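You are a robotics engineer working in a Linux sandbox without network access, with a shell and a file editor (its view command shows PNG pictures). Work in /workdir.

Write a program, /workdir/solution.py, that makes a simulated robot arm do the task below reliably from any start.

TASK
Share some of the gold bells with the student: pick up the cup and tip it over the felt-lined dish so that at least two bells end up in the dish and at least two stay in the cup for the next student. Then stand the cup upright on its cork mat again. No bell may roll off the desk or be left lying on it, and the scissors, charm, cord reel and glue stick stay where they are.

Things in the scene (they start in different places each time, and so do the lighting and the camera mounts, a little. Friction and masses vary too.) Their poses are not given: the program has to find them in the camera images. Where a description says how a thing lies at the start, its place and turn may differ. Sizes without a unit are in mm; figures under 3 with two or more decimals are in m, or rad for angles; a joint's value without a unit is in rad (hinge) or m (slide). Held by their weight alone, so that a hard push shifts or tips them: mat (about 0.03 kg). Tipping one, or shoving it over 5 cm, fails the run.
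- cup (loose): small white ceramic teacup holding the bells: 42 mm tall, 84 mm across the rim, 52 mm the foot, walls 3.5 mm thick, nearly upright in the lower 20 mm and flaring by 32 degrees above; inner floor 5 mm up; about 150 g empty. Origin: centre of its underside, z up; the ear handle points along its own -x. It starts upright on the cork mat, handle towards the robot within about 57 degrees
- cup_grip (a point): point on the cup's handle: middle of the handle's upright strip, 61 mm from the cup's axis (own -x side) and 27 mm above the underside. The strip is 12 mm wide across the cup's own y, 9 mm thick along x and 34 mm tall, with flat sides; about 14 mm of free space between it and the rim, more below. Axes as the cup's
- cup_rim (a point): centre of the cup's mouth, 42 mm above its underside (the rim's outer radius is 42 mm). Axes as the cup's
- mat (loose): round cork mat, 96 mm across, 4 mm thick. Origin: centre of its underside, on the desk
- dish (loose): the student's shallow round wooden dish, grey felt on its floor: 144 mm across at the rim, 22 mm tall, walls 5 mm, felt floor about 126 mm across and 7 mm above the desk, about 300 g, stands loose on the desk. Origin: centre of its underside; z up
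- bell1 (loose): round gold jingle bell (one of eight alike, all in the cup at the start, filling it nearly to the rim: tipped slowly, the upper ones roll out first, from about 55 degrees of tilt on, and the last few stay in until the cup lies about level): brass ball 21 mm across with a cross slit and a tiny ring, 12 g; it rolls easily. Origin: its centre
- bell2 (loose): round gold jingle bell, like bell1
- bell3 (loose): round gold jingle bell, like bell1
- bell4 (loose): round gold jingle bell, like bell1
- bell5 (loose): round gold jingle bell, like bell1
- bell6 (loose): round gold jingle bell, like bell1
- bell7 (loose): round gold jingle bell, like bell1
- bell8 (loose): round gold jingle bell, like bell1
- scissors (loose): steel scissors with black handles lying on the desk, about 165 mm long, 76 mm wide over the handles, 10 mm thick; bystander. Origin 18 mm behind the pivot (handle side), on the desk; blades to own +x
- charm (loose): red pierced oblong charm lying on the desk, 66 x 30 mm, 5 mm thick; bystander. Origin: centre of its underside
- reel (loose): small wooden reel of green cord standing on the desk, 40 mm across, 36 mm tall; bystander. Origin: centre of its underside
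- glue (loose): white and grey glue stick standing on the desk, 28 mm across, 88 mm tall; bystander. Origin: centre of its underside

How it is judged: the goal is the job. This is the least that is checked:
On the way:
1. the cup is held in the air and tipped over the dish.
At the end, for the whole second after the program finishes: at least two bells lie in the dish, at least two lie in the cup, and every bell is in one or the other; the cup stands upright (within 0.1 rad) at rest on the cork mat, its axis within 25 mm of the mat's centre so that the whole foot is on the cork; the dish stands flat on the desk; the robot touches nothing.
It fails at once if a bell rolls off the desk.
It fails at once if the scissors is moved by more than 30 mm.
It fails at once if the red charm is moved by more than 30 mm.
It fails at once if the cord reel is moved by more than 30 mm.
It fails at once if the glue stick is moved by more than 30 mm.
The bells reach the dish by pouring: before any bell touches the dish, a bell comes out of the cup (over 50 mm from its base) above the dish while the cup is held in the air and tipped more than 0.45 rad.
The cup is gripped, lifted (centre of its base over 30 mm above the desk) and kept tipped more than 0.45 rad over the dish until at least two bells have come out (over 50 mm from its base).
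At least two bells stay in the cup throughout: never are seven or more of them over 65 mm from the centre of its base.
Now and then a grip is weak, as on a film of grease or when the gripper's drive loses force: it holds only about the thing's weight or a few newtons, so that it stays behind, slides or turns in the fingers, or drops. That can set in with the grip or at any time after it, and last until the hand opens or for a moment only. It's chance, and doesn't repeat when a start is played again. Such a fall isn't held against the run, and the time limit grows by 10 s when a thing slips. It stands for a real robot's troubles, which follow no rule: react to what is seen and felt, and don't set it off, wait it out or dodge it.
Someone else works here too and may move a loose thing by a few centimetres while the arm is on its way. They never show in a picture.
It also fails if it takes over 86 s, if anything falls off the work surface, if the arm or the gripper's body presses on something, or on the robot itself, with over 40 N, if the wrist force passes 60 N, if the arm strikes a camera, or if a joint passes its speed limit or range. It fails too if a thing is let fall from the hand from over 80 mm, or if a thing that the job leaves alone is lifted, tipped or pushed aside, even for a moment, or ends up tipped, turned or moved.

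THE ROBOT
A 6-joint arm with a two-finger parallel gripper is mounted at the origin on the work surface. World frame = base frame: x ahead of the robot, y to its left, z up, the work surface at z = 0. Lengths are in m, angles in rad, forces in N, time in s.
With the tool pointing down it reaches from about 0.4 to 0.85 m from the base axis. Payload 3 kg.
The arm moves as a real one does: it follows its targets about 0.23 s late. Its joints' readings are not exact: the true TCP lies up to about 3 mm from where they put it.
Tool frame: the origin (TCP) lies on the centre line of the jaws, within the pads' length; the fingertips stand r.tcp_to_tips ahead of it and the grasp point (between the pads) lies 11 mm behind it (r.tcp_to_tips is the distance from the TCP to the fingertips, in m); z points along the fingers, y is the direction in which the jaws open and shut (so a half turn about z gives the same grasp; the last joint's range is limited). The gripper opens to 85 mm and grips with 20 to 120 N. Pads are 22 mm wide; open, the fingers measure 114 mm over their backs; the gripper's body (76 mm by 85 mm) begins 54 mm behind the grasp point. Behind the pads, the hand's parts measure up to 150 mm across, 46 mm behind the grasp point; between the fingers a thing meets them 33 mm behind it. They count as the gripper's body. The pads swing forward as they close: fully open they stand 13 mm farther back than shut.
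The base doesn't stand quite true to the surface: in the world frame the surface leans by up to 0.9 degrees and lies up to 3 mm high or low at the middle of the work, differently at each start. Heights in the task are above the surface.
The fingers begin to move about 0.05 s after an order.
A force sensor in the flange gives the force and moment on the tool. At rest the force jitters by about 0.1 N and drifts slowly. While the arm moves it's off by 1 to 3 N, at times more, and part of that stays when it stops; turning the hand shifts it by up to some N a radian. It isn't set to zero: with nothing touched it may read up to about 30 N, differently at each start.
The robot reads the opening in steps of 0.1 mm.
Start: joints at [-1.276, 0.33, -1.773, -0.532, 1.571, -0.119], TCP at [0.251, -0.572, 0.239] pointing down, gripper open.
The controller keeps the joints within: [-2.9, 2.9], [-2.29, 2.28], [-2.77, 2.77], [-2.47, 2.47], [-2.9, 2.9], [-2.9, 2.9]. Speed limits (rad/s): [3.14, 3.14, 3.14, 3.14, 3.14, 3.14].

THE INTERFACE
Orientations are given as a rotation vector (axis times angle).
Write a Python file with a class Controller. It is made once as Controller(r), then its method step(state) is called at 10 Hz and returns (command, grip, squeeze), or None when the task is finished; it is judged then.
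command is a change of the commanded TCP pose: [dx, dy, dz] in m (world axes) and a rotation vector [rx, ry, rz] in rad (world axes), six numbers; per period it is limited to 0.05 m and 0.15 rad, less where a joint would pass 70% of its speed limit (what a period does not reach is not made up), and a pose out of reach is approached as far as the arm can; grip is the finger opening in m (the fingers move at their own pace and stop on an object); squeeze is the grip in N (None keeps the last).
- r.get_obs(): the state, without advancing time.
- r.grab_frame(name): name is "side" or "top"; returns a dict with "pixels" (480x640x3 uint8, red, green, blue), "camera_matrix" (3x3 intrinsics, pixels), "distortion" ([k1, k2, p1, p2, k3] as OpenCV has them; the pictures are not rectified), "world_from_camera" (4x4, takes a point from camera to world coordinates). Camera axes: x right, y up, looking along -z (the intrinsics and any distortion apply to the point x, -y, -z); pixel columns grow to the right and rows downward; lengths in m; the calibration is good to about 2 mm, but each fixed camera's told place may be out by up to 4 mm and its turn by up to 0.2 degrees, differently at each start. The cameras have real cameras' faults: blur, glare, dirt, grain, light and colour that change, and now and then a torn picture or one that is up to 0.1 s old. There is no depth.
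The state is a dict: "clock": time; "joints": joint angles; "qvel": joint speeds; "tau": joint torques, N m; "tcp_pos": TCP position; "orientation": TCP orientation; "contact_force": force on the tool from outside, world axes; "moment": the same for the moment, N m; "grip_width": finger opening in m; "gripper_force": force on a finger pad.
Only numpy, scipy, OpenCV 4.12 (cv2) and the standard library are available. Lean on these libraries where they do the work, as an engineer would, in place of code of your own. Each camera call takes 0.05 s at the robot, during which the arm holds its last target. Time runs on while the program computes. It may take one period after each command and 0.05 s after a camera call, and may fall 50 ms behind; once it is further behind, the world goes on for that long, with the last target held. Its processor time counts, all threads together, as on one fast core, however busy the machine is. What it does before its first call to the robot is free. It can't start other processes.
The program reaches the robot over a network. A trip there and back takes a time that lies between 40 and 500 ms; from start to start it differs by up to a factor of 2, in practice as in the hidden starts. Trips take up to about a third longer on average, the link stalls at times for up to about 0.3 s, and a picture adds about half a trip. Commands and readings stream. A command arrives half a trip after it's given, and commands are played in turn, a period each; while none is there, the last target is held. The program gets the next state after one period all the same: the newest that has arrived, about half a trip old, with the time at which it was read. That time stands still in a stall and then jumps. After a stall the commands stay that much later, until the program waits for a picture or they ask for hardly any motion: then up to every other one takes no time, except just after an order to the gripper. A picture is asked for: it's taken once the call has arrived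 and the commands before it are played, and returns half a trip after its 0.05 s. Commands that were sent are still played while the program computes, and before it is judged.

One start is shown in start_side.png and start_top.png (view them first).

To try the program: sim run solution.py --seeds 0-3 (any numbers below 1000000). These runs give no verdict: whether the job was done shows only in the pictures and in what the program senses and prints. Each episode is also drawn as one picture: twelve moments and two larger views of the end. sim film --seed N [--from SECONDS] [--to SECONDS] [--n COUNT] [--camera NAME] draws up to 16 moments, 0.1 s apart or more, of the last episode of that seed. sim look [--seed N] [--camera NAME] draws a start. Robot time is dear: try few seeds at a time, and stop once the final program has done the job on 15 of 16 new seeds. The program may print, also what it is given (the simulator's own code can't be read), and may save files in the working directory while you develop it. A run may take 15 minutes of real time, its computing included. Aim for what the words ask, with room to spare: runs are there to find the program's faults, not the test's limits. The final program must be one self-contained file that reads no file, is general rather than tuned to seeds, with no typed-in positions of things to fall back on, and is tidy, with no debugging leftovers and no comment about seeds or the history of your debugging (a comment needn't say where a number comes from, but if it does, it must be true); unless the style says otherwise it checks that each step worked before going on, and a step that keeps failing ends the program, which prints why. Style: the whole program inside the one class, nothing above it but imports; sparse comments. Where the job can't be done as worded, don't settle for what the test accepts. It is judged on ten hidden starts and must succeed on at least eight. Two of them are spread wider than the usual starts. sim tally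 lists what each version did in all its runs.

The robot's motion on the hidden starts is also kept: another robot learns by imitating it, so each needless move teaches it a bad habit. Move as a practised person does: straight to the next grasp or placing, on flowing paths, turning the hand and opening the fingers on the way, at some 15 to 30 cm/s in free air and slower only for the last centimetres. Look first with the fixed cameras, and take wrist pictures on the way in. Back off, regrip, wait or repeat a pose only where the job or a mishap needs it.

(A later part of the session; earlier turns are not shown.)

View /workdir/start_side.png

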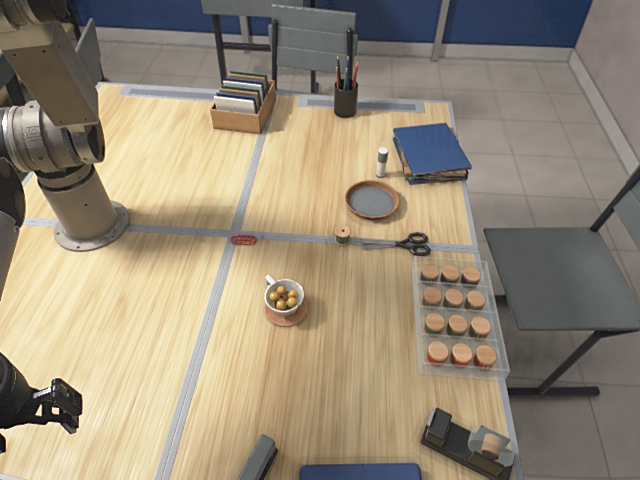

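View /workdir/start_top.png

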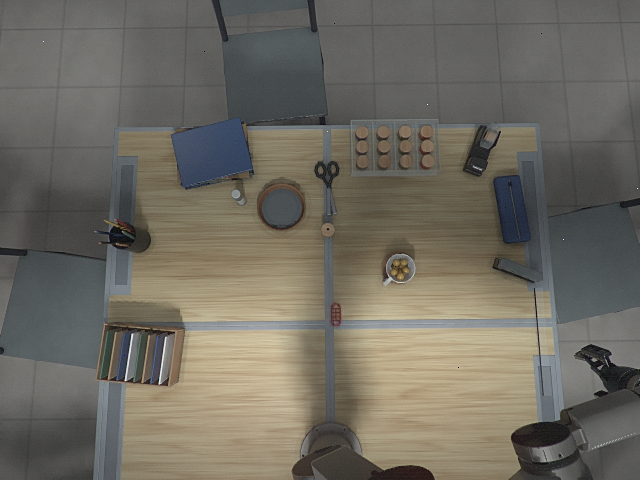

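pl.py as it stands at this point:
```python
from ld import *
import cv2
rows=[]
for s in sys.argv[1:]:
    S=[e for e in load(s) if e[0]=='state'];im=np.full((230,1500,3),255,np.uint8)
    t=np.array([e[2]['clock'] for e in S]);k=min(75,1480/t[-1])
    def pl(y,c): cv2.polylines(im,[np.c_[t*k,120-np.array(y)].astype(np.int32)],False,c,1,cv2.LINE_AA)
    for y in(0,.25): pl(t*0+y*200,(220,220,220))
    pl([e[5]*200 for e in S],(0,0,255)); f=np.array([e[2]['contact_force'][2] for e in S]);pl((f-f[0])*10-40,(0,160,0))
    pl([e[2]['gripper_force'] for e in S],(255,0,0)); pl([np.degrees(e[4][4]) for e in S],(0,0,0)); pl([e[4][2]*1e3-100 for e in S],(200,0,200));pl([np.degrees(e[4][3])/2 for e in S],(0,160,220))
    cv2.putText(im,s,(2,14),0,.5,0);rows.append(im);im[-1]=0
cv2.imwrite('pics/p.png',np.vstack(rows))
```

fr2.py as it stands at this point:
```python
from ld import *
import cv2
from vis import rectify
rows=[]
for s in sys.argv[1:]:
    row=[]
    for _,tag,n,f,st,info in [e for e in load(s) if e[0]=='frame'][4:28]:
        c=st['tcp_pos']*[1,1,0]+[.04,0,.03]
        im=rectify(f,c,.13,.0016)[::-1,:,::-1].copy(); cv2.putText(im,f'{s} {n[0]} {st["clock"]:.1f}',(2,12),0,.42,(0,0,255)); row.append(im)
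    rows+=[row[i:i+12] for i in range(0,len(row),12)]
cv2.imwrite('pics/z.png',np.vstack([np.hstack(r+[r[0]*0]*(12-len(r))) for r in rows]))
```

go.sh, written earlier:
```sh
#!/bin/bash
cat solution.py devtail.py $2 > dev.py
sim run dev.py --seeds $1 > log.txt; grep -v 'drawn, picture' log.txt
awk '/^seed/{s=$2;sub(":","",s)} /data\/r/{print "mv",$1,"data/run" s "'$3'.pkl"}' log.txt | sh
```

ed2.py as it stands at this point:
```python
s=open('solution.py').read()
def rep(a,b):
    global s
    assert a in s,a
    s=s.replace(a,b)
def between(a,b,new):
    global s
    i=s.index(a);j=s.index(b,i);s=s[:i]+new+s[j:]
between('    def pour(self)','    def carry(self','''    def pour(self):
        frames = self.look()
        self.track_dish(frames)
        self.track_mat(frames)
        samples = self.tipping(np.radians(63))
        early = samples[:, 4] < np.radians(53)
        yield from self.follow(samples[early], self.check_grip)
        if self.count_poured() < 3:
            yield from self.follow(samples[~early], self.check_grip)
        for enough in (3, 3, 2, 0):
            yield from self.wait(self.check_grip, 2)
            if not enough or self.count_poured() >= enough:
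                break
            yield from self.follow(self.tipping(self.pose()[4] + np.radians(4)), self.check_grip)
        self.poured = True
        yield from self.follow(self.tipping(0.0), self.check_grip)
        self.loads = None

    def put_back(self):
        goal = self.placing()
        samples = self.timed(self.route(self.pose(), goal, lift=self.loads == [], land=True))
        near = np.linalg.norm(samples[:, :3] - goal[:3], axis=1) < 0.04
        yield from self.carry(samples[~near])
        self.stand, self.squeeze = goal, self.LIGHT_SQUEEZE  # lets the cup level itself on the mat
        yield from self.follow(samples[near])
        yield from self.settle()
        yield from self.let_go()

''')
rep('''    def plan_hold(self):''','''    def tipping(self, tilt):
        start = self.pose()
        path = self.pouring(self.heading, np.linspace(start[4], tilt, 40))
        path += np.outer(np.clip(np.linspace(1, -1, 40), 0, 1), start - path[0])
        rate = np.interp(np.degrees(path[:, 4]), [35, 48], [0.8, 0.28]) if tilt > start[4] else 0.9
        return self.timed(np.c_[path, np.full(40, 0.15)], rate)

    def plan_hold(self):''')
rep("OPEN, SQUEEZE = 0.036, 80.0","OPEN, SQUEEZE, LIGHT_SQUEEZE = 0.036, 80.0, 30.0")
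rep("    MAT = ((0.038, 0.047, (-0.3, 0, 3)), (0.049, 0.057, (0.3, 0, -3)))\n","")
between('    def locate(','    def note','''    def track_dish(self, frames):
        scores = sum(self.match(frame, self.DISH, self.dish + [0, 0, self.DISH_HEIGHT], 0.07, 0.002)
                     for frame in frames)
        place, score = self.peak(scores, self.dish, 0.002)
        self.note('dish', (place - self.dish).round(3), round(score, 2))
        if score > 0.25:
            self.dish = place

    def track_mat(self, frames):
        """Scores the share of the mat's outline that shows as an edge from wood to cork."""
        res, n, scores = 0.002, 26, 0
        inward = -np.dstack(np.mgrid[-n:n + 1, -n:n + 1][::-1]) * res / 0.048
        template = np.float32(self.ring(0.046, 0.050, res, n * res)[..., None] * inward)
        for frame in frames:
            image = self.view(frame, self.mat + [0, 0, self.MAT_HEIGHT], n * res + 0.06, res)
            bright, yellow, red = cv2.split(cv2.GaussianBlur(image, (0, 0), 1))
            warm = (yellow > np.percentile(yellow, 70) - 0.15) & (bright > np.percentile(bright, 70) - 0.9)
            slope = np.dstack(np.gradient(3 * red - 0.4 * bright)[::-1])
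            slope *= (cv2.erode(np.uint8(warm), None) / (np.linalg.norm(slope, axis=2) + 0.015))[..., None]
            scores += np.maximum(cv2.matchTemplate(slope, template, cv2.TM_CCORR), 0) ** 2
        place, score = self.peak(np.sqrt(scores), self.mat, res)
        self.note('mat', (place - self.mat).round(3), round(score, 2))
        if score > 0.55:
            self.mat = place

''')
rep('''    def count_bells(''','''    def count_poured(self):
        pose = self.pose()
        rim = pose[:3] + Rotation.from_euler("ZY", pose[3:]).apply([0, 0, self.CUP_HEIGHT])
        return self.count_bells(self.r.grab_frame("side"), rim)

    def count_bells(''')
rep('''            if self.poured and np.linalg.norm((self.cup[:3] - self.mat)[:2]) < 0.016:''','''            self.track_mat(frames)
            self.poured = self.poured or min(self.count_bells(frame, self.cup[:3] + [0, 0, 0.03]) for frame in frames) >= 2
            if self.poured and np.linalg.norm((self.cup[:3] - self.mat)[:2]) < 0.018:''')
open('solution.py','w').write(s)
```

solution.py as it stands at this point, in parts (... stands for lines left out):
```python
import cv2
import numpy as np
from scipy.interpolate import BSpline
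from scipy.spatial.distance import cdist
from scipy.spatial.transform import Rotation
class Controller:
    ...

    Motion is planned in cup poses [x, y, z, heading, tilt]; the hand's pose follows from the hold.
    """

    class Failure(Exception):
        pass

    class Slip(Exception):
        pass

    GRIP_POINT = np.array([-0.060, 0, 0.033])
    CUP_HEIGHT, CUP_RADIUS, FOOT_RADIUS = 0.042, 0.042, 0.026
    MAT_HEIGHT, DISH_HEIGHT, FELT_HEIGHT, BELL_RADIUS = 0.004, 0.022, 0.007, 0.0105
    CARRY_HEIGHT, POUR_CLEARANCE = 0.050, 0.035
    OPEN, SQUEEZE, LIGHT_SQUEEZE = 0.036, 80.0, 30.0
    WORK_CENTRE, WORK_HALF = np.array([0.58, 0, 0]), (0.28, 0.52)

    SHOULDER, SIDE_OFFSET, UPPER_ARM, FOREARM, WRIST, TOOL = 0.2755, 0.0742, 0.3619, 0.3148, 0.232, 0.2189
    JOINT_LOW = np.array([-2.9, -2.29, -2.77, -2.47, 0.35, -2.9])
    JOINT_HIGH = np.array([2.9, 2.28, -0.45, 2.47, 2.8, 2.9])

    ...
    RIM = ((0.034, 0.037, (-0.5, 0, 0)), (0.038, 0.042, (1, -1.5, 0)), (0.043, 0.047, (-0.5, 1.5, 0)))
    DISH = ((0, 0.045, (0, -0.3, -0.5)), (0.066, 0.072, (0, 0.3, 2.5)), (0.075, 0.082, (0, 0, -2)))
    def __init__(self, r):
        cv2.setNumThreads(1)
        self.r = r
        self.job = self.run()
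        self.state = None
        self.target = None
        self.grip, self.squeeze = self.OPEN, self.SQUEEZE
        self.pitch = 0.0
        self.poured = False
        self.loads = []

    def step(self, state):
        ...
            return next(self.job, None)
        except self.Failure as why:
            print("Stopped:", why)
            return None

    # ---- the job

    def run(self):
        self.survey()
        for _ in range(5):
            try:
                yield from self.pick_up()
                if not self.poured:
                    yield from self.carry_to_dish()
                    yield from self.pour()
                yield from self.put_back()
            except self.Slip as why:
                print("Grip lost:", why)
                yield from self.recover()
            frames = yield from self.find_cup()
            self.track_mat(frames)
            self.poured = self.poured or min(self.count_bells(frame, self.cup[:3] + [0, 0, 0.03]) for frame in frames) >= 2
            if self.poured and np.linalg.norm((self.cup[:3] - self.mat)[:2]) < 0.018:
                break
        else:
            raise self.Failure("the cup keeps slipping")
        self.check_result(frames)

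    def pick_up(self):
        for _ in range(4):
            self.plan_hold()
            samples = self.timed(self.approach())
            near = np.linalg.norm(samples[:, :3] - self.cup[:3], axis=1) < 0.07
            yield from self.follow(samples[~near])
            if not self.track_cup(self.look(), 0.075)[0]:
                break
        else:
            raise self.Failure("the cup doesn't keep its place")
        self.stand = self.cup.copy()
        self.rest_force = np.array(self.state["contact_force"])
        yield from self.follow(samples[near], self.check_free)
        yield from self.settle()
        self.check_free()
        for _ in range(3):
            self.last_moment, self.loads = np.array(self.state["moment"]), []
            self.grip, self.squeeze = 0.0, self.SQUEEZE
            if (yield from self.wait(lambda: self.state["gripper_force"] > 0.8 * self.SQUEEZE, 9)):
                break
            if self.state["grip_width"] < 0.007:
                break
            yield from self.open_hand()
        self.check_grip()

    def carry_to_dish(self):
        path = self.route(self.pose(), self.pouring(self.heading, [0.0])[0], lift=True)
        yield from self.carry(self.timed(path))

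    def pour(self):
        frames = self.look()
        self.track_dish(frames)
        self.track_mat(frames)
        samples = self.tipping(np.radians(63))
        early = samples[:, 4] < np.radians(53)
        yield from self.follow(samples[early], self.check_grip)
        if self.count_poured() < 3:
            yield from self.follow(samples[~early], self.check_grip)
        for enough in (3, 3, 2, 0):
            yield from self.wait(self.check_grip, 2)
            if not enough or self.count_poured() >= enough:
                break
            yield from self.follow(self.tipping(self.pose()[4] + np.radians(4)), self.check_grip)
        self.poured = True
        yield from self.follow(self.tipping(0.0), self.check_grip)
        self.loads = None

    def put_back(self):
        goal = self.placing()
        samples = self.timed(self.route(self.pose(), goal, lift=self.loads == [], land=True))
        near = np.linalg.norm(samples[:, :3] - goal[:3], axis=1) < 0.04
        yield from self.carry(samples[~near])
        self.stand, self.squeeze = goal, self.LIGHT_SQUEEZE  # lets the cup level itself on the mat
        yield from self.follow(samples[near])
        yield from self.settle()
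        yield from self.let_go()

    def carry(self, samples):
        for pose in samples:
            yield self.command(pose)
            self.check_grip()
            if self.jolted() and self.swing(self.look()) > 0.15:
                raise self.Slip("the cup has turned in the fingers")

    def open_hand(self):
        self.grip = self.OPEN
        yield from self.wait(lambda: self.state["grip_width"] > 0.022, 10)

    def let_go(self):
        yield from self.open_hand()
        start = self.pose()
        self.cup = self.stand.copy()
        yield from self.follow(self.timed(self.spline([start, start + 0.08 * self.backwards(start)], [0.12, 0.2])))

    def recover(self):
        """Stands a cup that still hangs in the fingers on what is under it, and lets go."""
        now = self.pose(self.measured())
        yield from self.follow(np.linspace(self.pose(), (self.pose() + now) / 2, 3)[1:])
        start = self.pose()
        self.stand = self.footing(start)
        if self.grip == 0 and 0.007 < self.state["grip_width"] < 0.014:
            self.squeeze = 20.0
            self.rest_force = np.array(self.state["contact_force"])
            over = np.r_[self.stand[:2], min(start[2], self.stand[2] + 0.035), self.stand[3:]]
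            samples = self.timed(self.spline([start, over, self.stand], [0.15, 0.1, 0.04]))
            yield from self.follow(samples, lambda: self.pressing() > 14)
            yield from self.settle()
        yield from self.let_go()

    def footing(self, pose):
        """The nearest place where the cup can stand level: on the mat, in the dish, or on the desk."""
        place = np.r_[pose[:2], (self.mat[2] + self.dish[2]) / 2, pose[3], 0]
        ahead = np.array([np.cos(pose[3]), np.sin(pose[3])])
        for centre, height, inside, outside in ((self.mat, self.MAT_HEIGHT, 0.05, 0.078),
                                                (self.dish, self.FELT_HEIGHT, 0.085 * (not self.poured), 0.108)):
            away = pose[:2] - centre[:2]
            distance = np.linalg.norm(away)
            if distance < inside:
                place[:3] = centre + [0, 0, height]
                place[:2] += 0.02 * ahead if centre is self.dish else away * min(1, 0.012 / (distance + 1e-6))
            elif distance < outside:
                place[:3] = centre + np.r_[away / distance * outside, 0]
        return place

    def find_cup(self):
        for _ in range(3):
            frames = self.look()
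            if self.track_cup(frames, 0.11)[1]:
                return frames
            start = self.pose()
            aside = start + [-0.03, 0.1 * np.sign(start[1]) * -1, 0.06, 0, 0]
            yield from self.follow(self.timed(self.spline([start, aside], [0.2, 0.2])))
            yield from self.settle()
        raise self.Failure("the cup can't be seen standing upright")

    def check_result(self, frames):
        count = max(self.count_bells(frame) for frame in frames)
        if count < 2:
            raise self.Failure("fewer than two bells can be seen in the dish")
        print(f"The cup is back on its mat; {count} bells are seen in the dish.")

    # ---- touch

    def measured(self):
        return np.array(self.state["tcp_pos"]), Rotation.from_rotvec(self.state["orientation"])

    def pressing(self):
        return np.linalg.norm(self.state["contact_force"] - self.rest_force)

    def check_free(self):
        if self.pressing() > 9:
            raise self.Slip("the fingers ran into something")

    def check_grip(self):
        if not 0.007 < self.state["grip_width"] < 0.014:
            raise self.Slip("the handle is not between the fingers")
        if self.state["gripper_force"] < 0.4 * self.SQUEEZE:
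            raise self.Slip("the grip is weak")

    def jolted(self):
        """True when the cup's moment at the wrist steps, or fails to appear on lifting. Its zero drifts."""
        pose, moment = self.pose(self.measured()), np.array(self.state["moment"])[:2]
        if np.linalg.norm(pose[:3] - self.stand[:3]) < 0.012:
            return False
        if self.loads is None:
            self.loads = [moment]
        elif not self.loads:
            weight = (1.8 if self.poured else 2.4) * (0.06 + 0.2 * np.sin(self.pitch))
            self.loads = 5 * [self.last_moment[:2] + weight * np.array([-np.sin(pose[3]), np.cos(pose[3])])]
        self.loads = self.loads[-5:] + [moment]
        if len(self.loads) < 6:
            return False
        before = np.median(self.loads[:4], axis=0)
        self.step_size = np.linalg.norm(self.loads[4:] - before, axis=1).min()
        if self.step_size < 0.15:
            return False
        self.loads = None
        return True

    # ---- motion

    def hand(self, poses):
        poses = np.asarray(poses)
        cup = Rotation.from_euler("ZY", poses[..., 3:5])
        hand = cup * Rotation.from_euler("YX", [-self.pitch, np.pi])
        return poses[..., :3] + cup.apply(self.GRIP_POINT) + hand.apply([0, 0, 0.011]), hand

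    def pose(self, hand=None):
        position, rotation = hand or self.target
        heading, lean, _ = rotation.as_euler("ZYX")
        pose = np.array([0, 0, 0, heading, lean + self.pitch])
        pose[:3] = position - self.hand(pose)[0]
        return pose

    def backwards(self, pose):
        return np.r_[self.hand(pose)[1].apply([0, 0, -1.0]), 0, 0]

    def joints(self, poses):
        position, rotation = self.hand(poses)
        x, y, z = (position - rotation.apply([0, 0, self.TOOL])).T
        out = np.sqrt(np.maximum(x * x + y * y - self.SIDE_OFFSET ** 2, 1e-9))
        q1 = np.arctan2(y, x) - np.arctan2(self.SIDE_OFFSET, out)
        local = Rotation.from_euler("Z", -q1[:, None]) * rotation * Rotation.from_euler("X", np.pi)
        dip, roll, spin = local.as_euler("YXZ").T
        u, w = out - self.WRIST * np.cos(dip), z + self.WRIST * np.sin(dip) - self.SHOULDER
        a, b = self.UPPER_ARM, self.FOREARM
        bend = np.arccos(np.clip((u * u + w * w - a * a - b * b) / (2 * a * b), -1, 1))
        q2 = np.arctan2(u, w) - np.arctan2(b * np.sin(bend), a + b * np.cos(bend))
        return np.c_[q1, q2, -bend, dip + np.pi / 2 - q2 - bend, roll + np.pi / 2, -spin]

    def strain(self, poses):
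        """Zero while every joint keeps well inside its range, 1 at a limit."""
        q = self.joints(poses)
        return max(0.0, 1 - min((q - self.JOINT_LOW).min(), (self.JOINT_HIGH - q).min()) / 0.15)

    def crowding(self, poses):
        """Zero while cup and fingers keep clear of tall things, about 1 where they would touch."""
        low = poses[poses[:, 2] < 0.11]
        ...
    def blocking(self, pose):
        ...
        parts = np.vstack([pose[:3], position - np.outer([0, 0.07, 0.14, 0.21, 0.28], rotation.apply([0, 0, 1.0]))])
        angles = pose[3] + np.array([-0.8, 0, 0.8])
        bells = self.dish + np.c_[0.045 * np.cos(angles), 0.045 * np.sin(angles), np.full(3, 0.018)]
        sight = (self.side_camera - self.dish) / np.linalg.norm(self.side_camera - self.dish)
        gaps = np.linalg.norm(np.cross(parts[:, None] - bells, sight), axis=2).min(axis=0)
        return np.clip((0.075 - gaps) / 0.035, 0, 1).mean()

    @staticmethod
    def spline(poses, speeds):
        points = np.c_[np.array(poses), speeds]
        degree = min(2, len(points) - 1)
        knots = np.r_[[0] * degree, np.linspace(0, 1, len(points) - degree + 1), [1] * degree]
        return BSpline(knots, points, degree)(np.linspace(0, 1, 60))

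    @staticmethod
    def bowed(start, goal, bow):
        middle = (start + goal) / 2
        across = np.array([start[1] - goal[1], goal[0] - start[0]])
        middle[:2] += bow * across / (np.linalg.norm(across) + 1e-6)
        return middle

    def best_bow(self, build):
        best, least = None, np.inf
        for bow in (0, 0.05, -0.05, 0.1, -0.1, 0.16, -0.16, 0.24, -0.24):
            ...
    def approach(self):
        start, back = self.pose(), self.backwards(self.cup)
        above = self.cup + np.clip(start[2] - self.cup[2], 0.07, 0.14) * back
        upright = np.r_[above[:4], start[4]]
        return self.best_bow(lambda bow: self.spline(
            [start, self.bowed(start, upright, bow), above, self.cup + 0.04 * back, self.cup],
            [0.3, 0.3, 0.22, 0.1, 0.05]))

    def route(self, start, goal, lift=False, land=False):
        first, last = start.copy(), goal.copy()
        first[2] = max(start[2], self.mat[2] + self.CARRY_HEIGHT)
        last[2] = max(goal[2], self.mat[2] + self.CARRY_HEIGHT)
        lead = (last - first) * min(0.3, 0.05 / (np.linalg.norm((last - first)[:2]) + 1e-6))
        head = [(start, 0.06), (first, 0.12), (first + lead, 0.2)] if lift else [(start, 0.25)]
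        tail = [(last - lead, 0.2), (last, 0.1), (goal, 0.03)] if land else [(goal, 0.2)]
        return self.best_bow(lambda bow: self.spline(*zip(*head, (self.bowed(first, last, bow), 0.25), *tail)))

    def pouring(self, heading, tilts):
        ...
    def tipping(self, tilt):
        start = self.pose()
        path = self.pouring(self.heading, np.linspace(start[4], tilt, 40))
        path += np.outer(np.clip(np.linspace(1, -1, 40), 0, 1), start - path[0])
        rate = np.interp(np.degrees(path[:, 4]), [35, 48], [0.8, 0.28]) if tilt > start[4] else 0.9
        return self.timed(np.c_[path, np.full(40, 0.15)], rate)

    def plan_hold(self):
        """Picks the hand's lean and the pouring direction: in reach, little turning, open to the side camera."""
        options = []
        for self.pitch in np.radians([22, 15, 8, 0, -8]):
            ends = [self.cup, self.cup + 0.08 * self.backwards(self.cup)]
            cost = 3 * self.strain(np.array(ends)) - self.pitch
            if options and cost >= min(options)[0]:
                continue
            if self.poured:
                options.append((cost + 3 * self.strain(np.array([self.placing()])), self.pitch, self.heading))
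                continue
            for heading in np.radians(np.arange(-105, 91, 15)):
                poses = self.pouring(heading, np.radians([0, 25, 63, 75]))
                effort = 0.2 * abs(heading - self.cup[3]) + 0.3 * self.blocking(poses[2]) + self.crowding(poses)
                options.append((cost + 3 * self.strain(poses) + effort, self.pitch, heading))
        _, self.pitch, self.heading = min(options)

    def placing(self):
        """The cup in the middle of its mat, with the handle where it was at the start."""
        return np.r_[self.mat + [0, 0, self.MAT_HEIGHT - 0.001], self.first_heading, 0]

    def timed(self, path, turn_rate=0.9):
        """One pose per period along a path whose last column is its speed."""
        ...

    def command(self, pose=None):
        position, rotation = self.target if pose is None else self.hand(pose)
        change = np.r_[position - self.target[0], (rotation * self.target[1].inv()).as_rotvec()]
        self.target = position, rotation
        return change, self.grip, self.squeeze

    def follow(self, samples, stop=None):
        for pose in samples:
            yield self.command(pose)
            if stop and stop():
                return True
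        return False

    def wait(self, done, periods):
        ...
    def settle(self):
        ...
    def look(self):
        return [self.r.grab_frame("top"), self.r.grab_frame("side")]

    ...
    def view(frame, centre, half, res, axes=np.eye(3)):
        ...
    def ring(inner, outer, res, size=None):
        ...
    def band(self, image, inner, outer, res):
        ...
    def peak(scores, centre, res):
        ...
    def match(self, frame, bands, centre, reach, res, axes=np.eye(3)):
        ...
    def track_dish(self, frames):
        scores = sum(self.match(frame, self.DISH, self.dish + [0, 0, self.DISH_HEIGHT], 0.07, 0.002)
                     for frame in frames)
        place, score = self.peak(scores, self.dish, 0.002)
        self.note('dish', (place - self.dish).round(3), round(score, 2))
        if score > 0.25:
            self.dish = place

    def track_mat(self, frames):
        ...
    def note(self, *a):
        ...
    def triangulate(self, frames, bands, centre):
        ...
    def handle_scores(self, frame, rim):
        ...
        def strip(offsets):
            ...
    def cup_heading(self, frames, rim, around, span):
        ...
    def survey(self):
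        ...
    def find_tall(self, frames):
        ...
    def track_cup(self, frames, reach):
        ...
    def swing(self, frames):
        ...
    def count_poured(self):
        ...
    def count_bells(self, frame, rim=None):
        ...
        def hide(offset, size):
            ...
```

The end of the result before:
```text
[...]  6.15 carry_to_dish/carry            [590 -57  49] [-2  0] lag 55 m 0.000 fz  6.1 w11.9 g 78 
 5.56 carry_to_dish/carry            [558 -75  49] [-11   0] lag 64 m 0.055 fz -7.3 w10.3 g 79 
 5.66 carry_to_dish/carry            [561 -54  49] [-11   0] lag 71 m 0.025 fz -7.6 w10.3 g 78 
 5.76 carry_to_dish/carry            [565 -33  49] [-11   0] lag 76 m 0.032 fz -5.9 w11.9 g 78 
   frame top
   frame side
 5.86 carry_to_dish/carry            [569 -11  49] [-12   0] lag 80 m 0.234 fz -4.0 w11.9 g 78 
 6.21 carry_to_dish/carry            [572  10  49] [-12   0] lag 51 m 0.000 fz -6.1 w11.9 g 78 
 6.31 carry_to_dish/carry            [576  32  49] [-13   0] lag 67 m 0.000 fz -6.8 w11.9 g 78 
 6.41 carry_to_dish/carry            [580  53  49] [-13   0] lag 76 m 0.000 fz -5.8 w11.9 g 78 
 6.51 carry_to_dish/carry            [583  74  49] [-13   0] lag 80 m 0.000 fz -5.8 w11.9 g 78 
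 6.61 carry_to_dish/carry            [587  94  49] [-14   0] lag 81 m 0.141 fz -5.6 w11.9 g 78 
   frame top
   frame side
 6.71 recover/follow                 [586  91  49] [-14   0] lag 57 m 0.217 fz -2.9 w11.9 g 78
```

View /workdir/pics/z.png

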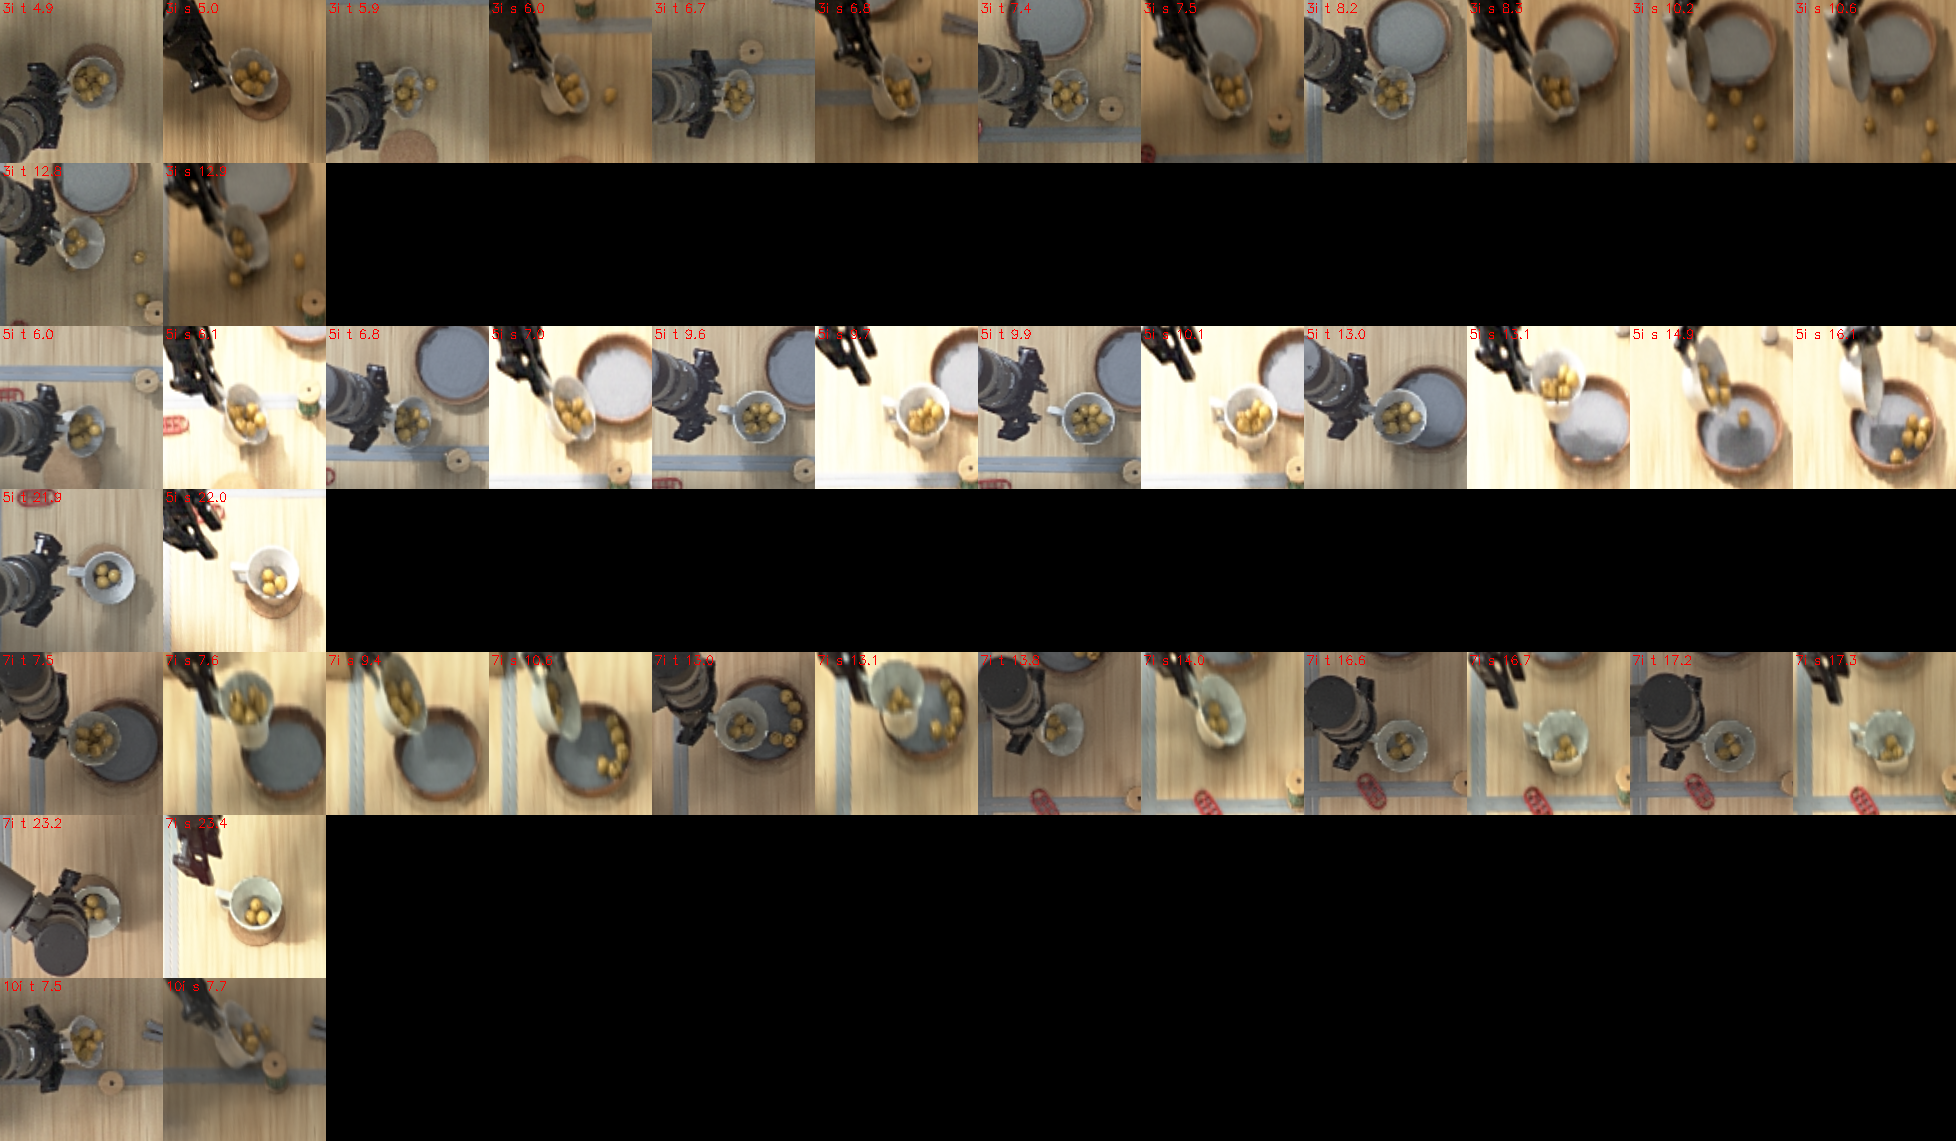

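```bash
cd /workdir; cat > ed3.py <<'E'
exec(open('ed2.py').read().split("between('    def pour")[0])
between('    def run(self)','    # ---- motion','''    def run(self):
        self.survey()
        for _ in range(5):
            try:
                yield from self.pick_up()
                if not self.poured:
                    yield from self.carry(self.timed(self.route(self.pouring(self.heading, [0.0])[0])))
                    yield from self.pour()
                yield from self.put_back()
            except self.Mishap as why:
                print("Letting go to grip anew:", why)
                yield from self.recover()
            yield from self.let_go()
            frames = yield from self.find_cup()
            self.track_mat(frames)
            if self.tipped and not self.poured:
                self.poured = max(self.count_in_dish(frame, self.cup) for frame in frames) >= 2
            if self.poured and np.linalg.norm((self.cup[:3] - self.mat)[:2]) < 0.018:
                break
        else:
            raise self.Failure("the cup keeps slipping from the grip")
        self.check_result(frames)

    def pick_up(self):
        for _ in range(4):
            self.plan_hold()
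            samples = self.timed(self.approach())
            near = np.linalg.norm(samples[:, :3] - self.cup[:3], axis=1) < 0.07
            yield from self.follow(samples[~near])
            if not self.track_cup(self.look(), 0.075)[0]:
                break
        else:
            raise self.Failure("the cup doesn't keep its place")
        self.rest_force = np.array(self.state["contact_force"])
        yield from self.follow(samples[near], self.check_free)
        yield from self.settle()
        self.check_free()
        for _ in range(3):
            self.unloaded, self.moments = self.moment(), []
            self.grip = 0.0
            firm = yield from self.wait(lambda: self.state["gripper_force"] > 0.8 * self.SQUEEZE, 9)
            if firm or not self.holding():
                break
            print("The grip is weak; closing again.")
            yield from self.open_hand()
        self.check_grip()

    def carry(self, samples):
        def check():
            self.check_grip()
            self.check_load()
        yield from self.follow(samples, check)

    def pour(self):
        for _ in range(3):
            frames = self.look()
            if self.track_dish(frames):
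                break
        else:
            yield from self.put_back()
            yield from self.let_go()
            raise self.Failure("the dish can't be seen under the cup")
        self.track_mat(frames)
        self.unloaded, self.moments = self.moment() - self.cup_moment(), []
        planned = self.pouring(self.heading, self.POUR_TILTS)
        if self.strain(planned) + self.crowding(planned) > 0.6:
            self.heading = self.best_heading(self.heading)[1]

        samples = self.tipping(self.POUR_TILT)
        early = samples[:, 4] < self.FIRST_COUNT_TILT
        self.tipped = True
        yield from self.follow(samples[early], self.check_grip)
        if self.count_in_dish(self.r.grab_frame("side"), self.pose()) < 3:
            yield from self.follow(samples[~early], self.check_grip)
        for enough in (3, 3, 2, 0):
            yield from self.wait(self.check_grip, 2)
            if not enough or self.count_in_dish(self.r.grab_frame("side"), self.pose()) >= enough:
                break
            yield from self.follow(self.tipping(self.pose()[4] + np.radians(4)), self.check_grip)
        self.poured = True
        yield from self.follow(self.tipping(0.0), self.check_grip)

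    def put_back(self):
        goal = self.placing()
        samples = self.timed(self.route(goal, land=True))
        near = np.linalg.norm(samples[:, :3] - goal[:3], axis=1) < 0.03
        yield from self.carry(samples[~near])
        yield from self.set_down(samples[near])

    def set_down(self, samples):
        """Lowers the cup. An early touch eases the grip, so that a leaning cup levels itself."""
        self.cup, self.rest_force = samples[-1].copy(), np.array(self.state["contact_force"])
        for pose in [*samples, *8 * [samples[-1]]]:
            yield self.command(pose)
            now = self.pose(self.measured())
            gap, force = np.linalg.norm(now[:3] - self.cup[:3]), self.pressing()
            if force > 25 or (force > 6 and gap < 0.007):
                yield self.command(now)
                break
            if gap < 0.004:
                break
            if force > 6:
                self.grip = self.EASED

    def open_hand(self):
        self.grip = self.OPEN
        yield from self.wait(lambda: self.state["grip_width"] > 0.022, 10)

    def let_go(self):
        yield from self.open_hand()
        start = self.pose()
        back = self.backwards(start)
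        ways = [self.spline([start, start + 0.04 * back, start + 0.08 * back + self.outwards(start, shift)],
                            [0.1, 0.15, 0.2]) for shift in (0, 0.03)]
        yield from self.follow(self.timed(min(ways, key=self.strain)))

    def recover(self):
        """Stops, and stands a cup that still hangs in the fingers on what is under it."""
        yield from self.follow(np.linspace(self.pose(), (self.pose() + self.pose(self.measured())) / 2, 3)[1:])
        if self.grip == self.OPEN:
            return
        if self.holding():
            self.grip = self.EASED
            yield self.command()
        if self.pose()[4] > 0.1:
            yield from self.follow(self.tipping(0.0))
        self.cup = self.footing(self.pose())
        if self.holding():
            while self.strain(self.cup[None]) > 0.6 and self.pitch > -0.1:
                self.pitch -= 0.06
            start = self.pose()
            over = np.r_[self.cup[:2], start[2], self.cup[3:]]
            yield from self.set_down(self.timed(self.spline([start, over, self.cup], [0.1, 0.08, 0.04])))

    def footing(self, pose):
        """The nearest pose in which the cup can stand level: on the mat, in the empty dish, or on the desk."""
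        place = np.r_[pose[:2], (self.mat[2] + self.dish[2]) / 2, pose[3], 0]
        from_mat, from_dish = (np.r_[pose[:2] - centre[:2], 1e-9] for centre in (self.mat, self.dish))
        to_mat, to_dish = np.linalg.norm(from_mat), np.linalg.norm(from_dish)
        if to_mat < 0.078:
            place[:3] = self.mat + from_mat * min(1, 0.012 / to_mat) + [0, 0, self.MAT_HEIGHT]
        elif to_dish < 0.085 and not self.tipped:
            place[:3] = self.dish + [0.02 * np.cos(pose[3]), 0.02 * np.sin(pose[3]), self.FELT_HEIGHT]
        elif to_dish < 0.112:
            place[:3] = self.dish + from_dish * 0.112 / to_dish
        return place

    def find_cup(self):
        for _ in range(3):
            frames = self.look()
            if self.track_cup(frames, 0.11)[1]:
                return frames
            start = self.pose()
            aside = start + [0, 0, 0.05, 0, 0]
            aside[:2] = Rotation.from_euler("Z", 0.15).apply(aside[:3])[:2]
            yield from self.follow(self.timed(self.spline([start, aside], [0.2, 0.2])))
            yield from self.settle()
        raise self.Failure("the cup can't be seen standing upright")

    def check_result(self, frames):
        shared = max(self.count_in_dish(frame, self.cup) for frame in frames)
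        floor = self.cup[:3] + [0, 0, self.CUP_FLOOR]
        kept = max(self.count_bells(frame, floor, 0.022) for frame in frames)
        if shared < 2 or kept < 2:
            raise self.Failure(f"only {shared} bells are seen in the dish and {kept} in the cup")
        print(f"The cup is back on its mat; {shared} bells are seen in the dish and {kept} in the cup.")

    # ---- touch

    def measured(self):
        return np.array(self.state["tcp_pos"]), Rotation.from_rotvec(self.state["orientation"])

    def moment(self):
        return np.array(self.state["moment"][:2])

    def cup_moment(self):
        """What the weight of the upright cup adds to the moment at the wrist."""
        heading = self.pose(self.measured())[3]
        weight = 1.8 if self.poured else 2.4
        return weight * (0.06 + 0.2 * np.sin(self.pitch)) * np.array([-np.sin(heading), np.cos(heading)])

    def pressing(self):
        return np.linalg.norm(self.state["contact_force"] - self.rest_force)

    def holding(self):
        return 0.007 < self.state["grip_width"] < 0.014

    def check_free(self):
        if self.pressing() > 9:
            raise self.Mishap("the fingers ran into something")

    def check_grip(self):
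        if not self.holding():
            raise self.Mishap("the handle is not between the fingers")
        if self.state["gripper_force"] < 0.4 * self.SQUEEZE:
            raise self.Mishap("the grip is weak")

    def check_load(self):
        """The sensor's zero drifts, so this looks for a weight that is missing at first, then for steps."""
        pose, moment = self.pose(self.measured()), self.moment()
        if not self.moments:
            if pose[4] > 0.02 or pose[2] < self.cup[2] + 0.005:
                return
            expected = self.cup_moment()
            carried = (moment - self.unloaded) @ expected / (expected @ expected)
            self.note('carried', round(carried, 2), round(np.linalg.norm(expected), 2))
            self.moments = 4 * [moment + expected * (carried < 0.5) * (1 - carried)]
        self.moments = self.moments[-5:] + [moment]
        steps = np.linalg.norm(self.moments[4:] - np.median(self.moments[:4], axis=0), axis=1)
        self.step_size = steps.min()
        if len(steps) == 2 and steps.min() > 0.13:
            raise self.Mishap("the cup has turned in the fingers")

''')
rep("class Slip(","class Mishap(")
rep("OPEN, SQUEEZE, LIGHT_SQUEEZE = 0.036, 80.0, 30.0","OPEN, EASED, SQUEEZE = 0.036, 0.0116, 80.0\n    FIRST_COUNT_TILT, POUR_TILT = np.radians([53, 63])\n    POUR_TILTS = np.radians([0, 25, 63, 75])")
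rep("CUP_HEIGHT, CUP_RADIUS, FOOT_RADIUS = 0.042, 0.042, 0.026","CUP_HEIGHT, CUP_RADIUS, CUP_FLOOR, FOOT_RADIUS = 0.042, 0.042, 0.005, 0.026")
rep("self.grip, self.squeeze = self.OPEN, self.SQUEEZE","self.grip = self.OPEN")
rep("self.grip, self.squeeze\n","self.grip, self.SQUEEZE\n")
rep("        self.poured = False\n        self.loads = []\n","        self.tipped = self.poured = False\n")
rep('''    def route(self, start, goal, lift=False, land=False):
''','''    def route(self, goal, land=False):
        start = self.pose()
''')
rep('''if lift else''','''if first[2] > start[2] + 0.015 else''')
rep('''        first[2] = max(start[2], self.mat[2] + self.CARRY_HEIGHT)
        last[2] = max(goal[2], self.mat[2] + self.CARRY_HEIGHT)
''','''        for end in (first, last):
            nearest = min(self.mat, self.dish, key=lambda thing: np.linalg.norm(thing[:2] - end[:2]))
            end[2] = max(end[2], nearest[2] + self.CARRY_HEIGHT)
''')
rep('''    def joints(self''','''    @staticmethod
    def outwards(pose, distance):
        return np.r_[distance * pose[:2] / np.linalg.norm(pose[:2]), 0, 0, 0]

    def joints(self''')
between('    def plan_hold','    def placing','''    def best_heading(self, present):
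        """(cost, heading) of the pouring direction that is in reach, clear, near and open to the side camera."""
        options = []
        for heading in np.radians(np.arange(-105, 91, 15)):
            poses = self.pouring(heading, self.POUR_TILTS)
            effort = 0.2 * abs(heading - present) + 0.3 * self.blocking(poses[2])
            options.append((3 * self.strain(poses) + self.crowding(poses) + effort, heading))
        return min(options)

    def plan_hold(self):
        """Leans the hand back from the cup as far as the arm's reach allows."""
        options = []
        for self.pitch in np.radians([22, 15, 8, 0, -8]):
            ends = np.array([self.cup, self.cup + 0.08 * self.backwards(self.cup), self.placing()])
            cost = 3 * self.strain(ends) - self.pitch
            if not options or cost < min(options)[0]:
                effort, heading = (0, None) if self.poured else self.best_heading(self.cup[3])
                options.append((cost + effort, self.pitch, heading))
        _, self.pitch, self.heading = min(options)

''')
between('    def follow','    def wait','''    def follow(self, samples, check=lambda: None):
        for pose in samples:
            yield self.command(pose)
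            check()

''')
rep('''        return [self.r.grab_frame("top"), self.r.grab_frame("side")]
''','''        frames = [self.r.grab_frame("top"), self.r.grab_frame("side")]
        self.state = self.r.get_obs()
        return frames
''')
rep("self.DISH_HEIGHT], 0.07, 0.002)","self.DISH_HEIGHT], 0.09, 0.002)")
rep('''            self.dish = place
''','''            self.dish = place
        return score > 0.25
''')
s=s[:s.index('    def swing')]+'''    def count_in_dish(self, frame, cup):
        mouth = cup[:3] + Rotation.from_euler("ZY", cup[3:]).apply([0, 0, 0.8 * self.CUP_HEIGHT])
        return self.count_bells(frame, self.dish + [0, 0, self.FELT_HEIGHT], 0.06, mouth)

    def count_bells(self, frame, floor, reach, mouth=None):
        """Bells on a round floor, leaving out what is seen of a cup with its mouth in the way."""
        res, centre = 0.002, floor + [0, 0, self.BELL_RADIUS]
        bright, yellow, red = cv2.split(self.view(frame, centre, 0.07, res))
        offsets = np.dstack([*np.meshgrid(*2 * [np.arange(-35, 36) * res]), np.zeros((71, 71))])
        radius = np.linalg.norm(offsets, axis=2)
        gold = yellow - 1.5 * red
        gold = np.minimum(gold - np.percentile(gold[radius < 0.05], 30), 0.6)
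        gold *= bright > np.percentile(bright[radius < reach], 80) - 0.7
        scores = self.band(gold, 0, 0.008, res) * (radius < reach)
        sight = frame["world_from_camera"][:3, 3] - centre
        sight /= np.linalg.norm(sight)

        def hide(offset, size):
            scores[np.linalg.norm(np.cross(offsets - offset, sight), axis=2) < size] = 0

        if mouth is not None:
            hide(mouth - centre, 0.036)
        count = 0
        while scores.max() > 0.18:
            hide(offsets.reshape(-1, 3)[scores.argmax()], 0.016)
            count += 1
        self.note('count', count)
        return count
'''
open('solution.py','w').write(s)
E
python3 ed3.py
sed "s/__CFG__/{3:('carry',0,99,1,.0119),5:('pour',19,99,1,.0119),2:('carry',11,99,0,.0119),10:('carry',14,3,1,.0119)}/" inj.tpl > inj.py; ./go.sh 3,5,2,10 inj.py i;  python3 pl.py 3i 5i 2i 10i; python3 fr2.py 3i 5i 2i 10i
```

View /workdir/pics/z.png

```text
seed 3: ran (23.27 s, 0.07 s of it while the program computed)
  peaks (forces smoothed over 0.04 s; joint_speed as a share of its limit): {'wrist_N': 4.56, 'joint_speed': 0.54}; upsets: ['dish was moved 25 mm at 10.7 s']
  printed:
    data/r30842_24300.pkl
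      2.5 track [0. 0. 0.] 0.72
      INJECT ('carry', 0, 99, 1, 0.0119) 4.1 [ 0.567 -0.272  0.005  0.157  0.   ]
      4.6 carried 0.34 0.32
    Letting go to grip anew: the cup has turned in the fingers
      7.2 track [ 0.001 -0.003  0.   ] 0.72
      7.2 mat [0.01  0.004 0.   ] 0.62
      7.6 track [ 0.001 -0.003  0.   ] 0.73
      9.6 carried 1.03 0.32
      12.4 dish [-0.016  0.018  0.   ] 0.51
      12.4 mat [0. 0. 0.] 1.21
      14.2 count 0
      15.3 count 5
      17.4 carried 1.34 0.24
      21.9 track [ 0.001 -0.003  0.   ] 0.62
      21.9 mat [0. 0. 0.] 0.56
      21.9 count 5
      21.9 count 5
      21.9 count 3
      21.9 count 3
    The cup is back on its mat; 5 bells are seen in the dish and 3 in the cup.
    {'cup': [0.577, -0.268, 0.002, 0.157, 0.0], 'dish': [0.507, 0.181, -0.004], 'mat': [0.577, -0.268, -0.001], 'pitch': 0.384, 'heading': -0.262}
seed 5: stopped at 22.14 s: the program stopped with an error, or used up its computing time (22.14 s, 0.07 s of it while the program computed)
  peaks (forces smoothed over 0.04 s; joint_speed as a share of its limit): {'wrist_N': 4.14, 'joint_speed': 0.52}
  printed:
    Traceback (most recent call last):
    TypeError: unsupported operand type(s) for *: 'NoneType' and 'float'
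    
    During handling of the above exception, another exception occurred:
    
    Traceback (most recent call last):
      File "/workdir/dev.py", line 673, in step
        return super().step(st)
               ~~~~~~~~~~~~^^^^
      File "/workdir/dev.py", line 662, in step
        if c is None: print({k:np.round(v,3).tolist() for k,v in s.info().items() if k not in('bias','tall')})
                               ~~~~~~~~^^^^^
    TypeError: unsupported operand type(s) for *: 'NoneType' and 'float'
    data/r30839_24300.pkl
      3.0 track [0. 0. 0.] 0.6
      5.0 carried 0.97 0.32
      7.2 dish [0. 0. 0.] 0.69
      7.2 mat [-0.012 -0.006  0.   ] 1.1
      8.9 count 0
      INJECT ('pour', 19, 99, 1, 0.0119) 9.2 [ 0.582  0.165  0.056 -0.262  1.002]
      10.0 count 5
      12.2 carried -0.3 0.24
    Letting go to grip anew: the cup has turned in the fingers
      15.6 track [0.004 0.    0.   ] 0.41
      15.6 mat [0. 0. 0.] 1.07
      16.2 track [0. 0. 0.] 0.43
      18.2 carried 1.04 0.2
      22.1 track [0. 0. 0.] 0.53
      22.1 mat [ 0.002 -0.004  0.   ] 0.59
      22.1 count 5
      22.1 count 5
      22.1 count 3
      22.1 count 3
    The cup is back on its mat; 5 bells are seen in the dish and 3 in the cup.
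seed 2: ran (22.57 s, 0.07 s of it while the program computed)
  peaks (forces smoothed over 0.04 s; joint_speed as a share of its limit): {'wrist_N': 9.02, 'joint_speed': 0.53}; upsets: ['dish was moved 19 mm at 4.5 s']
  printed:
    data/r30841_24300.pkl
      3.7 track [0. 0. 0.] 0.57
      5.7 carried 0.86 0.32
      INJECT ('carry', 11, 99, 0, 0.0119) 6.3 [ 0.543 -0.041  0.049 -0.651  0.   ]
    Letting go to grip anew: the grip is weak
      9.7 track [0.003 0.005 0.   ] 0.57
      9.7 mat [-0.002  0.002  0.   ] 0.81
      10.0 track [0. 0. 0.] 0.58
      12.1 carried 0.84 0.32
      13.2 dish [ 0.016 -0.01   0.   ] 0.88
      13.2 mat [0.004 0.006 0.   ] 1.1
      15.0 count 0
      16.1 count 5
      18.2 carried 1.0 0.24
      21.2 track [0.001 0.003 0.   ] 0.53
      21.2 mat [-0.002  0.     0.   ] 0.61
      21.2 count 5
      21.2 count 5
      21.2 count 1
      21.2 count 2
    The cup is back on its mat; 5 bells are seen in the dish and 2 in the cup.
    {'cup': [0.601, 0.063, 0.003, -0.349, 0.0], 'dish': [0.571, -0.131, -0.001], 'mat': [0.599, 0.063, 0.0], 'pitch': 0.384, 'heading': -0.785}
seed 10: ran (25.39 s, 0.07 s of it while the program computed)
  peaks (forces smoothed over 0.04 s; joint_speed as a share of its limit): {'wrist_N': 17.46, 'joint_speed': 0.45}
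  printed:
    data/r30840_24300.pkl
      4.2 track [0.001 0.    0.   ] 0.49
      6.2 carried 0.97 0.32
      INJECT ('carry', 14, 3, 1, 0.0119) 7.1 [0.552 0.052 0.053 0.208 0.   ]
    Letting go to grip anew: the cup has turned in the fingers
      10.3 track [0.    0.002 0.   ] 0.49
      10.3 mat [-0.012 -0.008  0.   ] 0.96
      11.0 track [0.    0.002 0.   ] 0.49
      13.0 carried 1.01 0.27
      14.9 dish [-0.002  0.     0.   ] 0.57
      14.9 mat [0.002 0.    0.   ] 0.96
      16.6 count 0
      17.7 count 4
      19.9 carried 1.09 0.2
      24.1 track [0.    0.002 0.   ] 0.48
      24.1 mat [ 0.    -0.002  0.   ] 0.61
      24.1 count 4
      24.1 count 4
      24.1 count 3
      24.1 count 1
    The cup is back on its mat; 4 bells are seen in the dish and 3 in the cup.
    {'cup': [0.577, 0.219, 0.007, 0.175, 0.0], 'dish': [0.544, -0.218, 0.001], 'mat': [0.577, 0.217, 0.004], 'pitch': 0.262, 'heading': 0.262}
4 run
```

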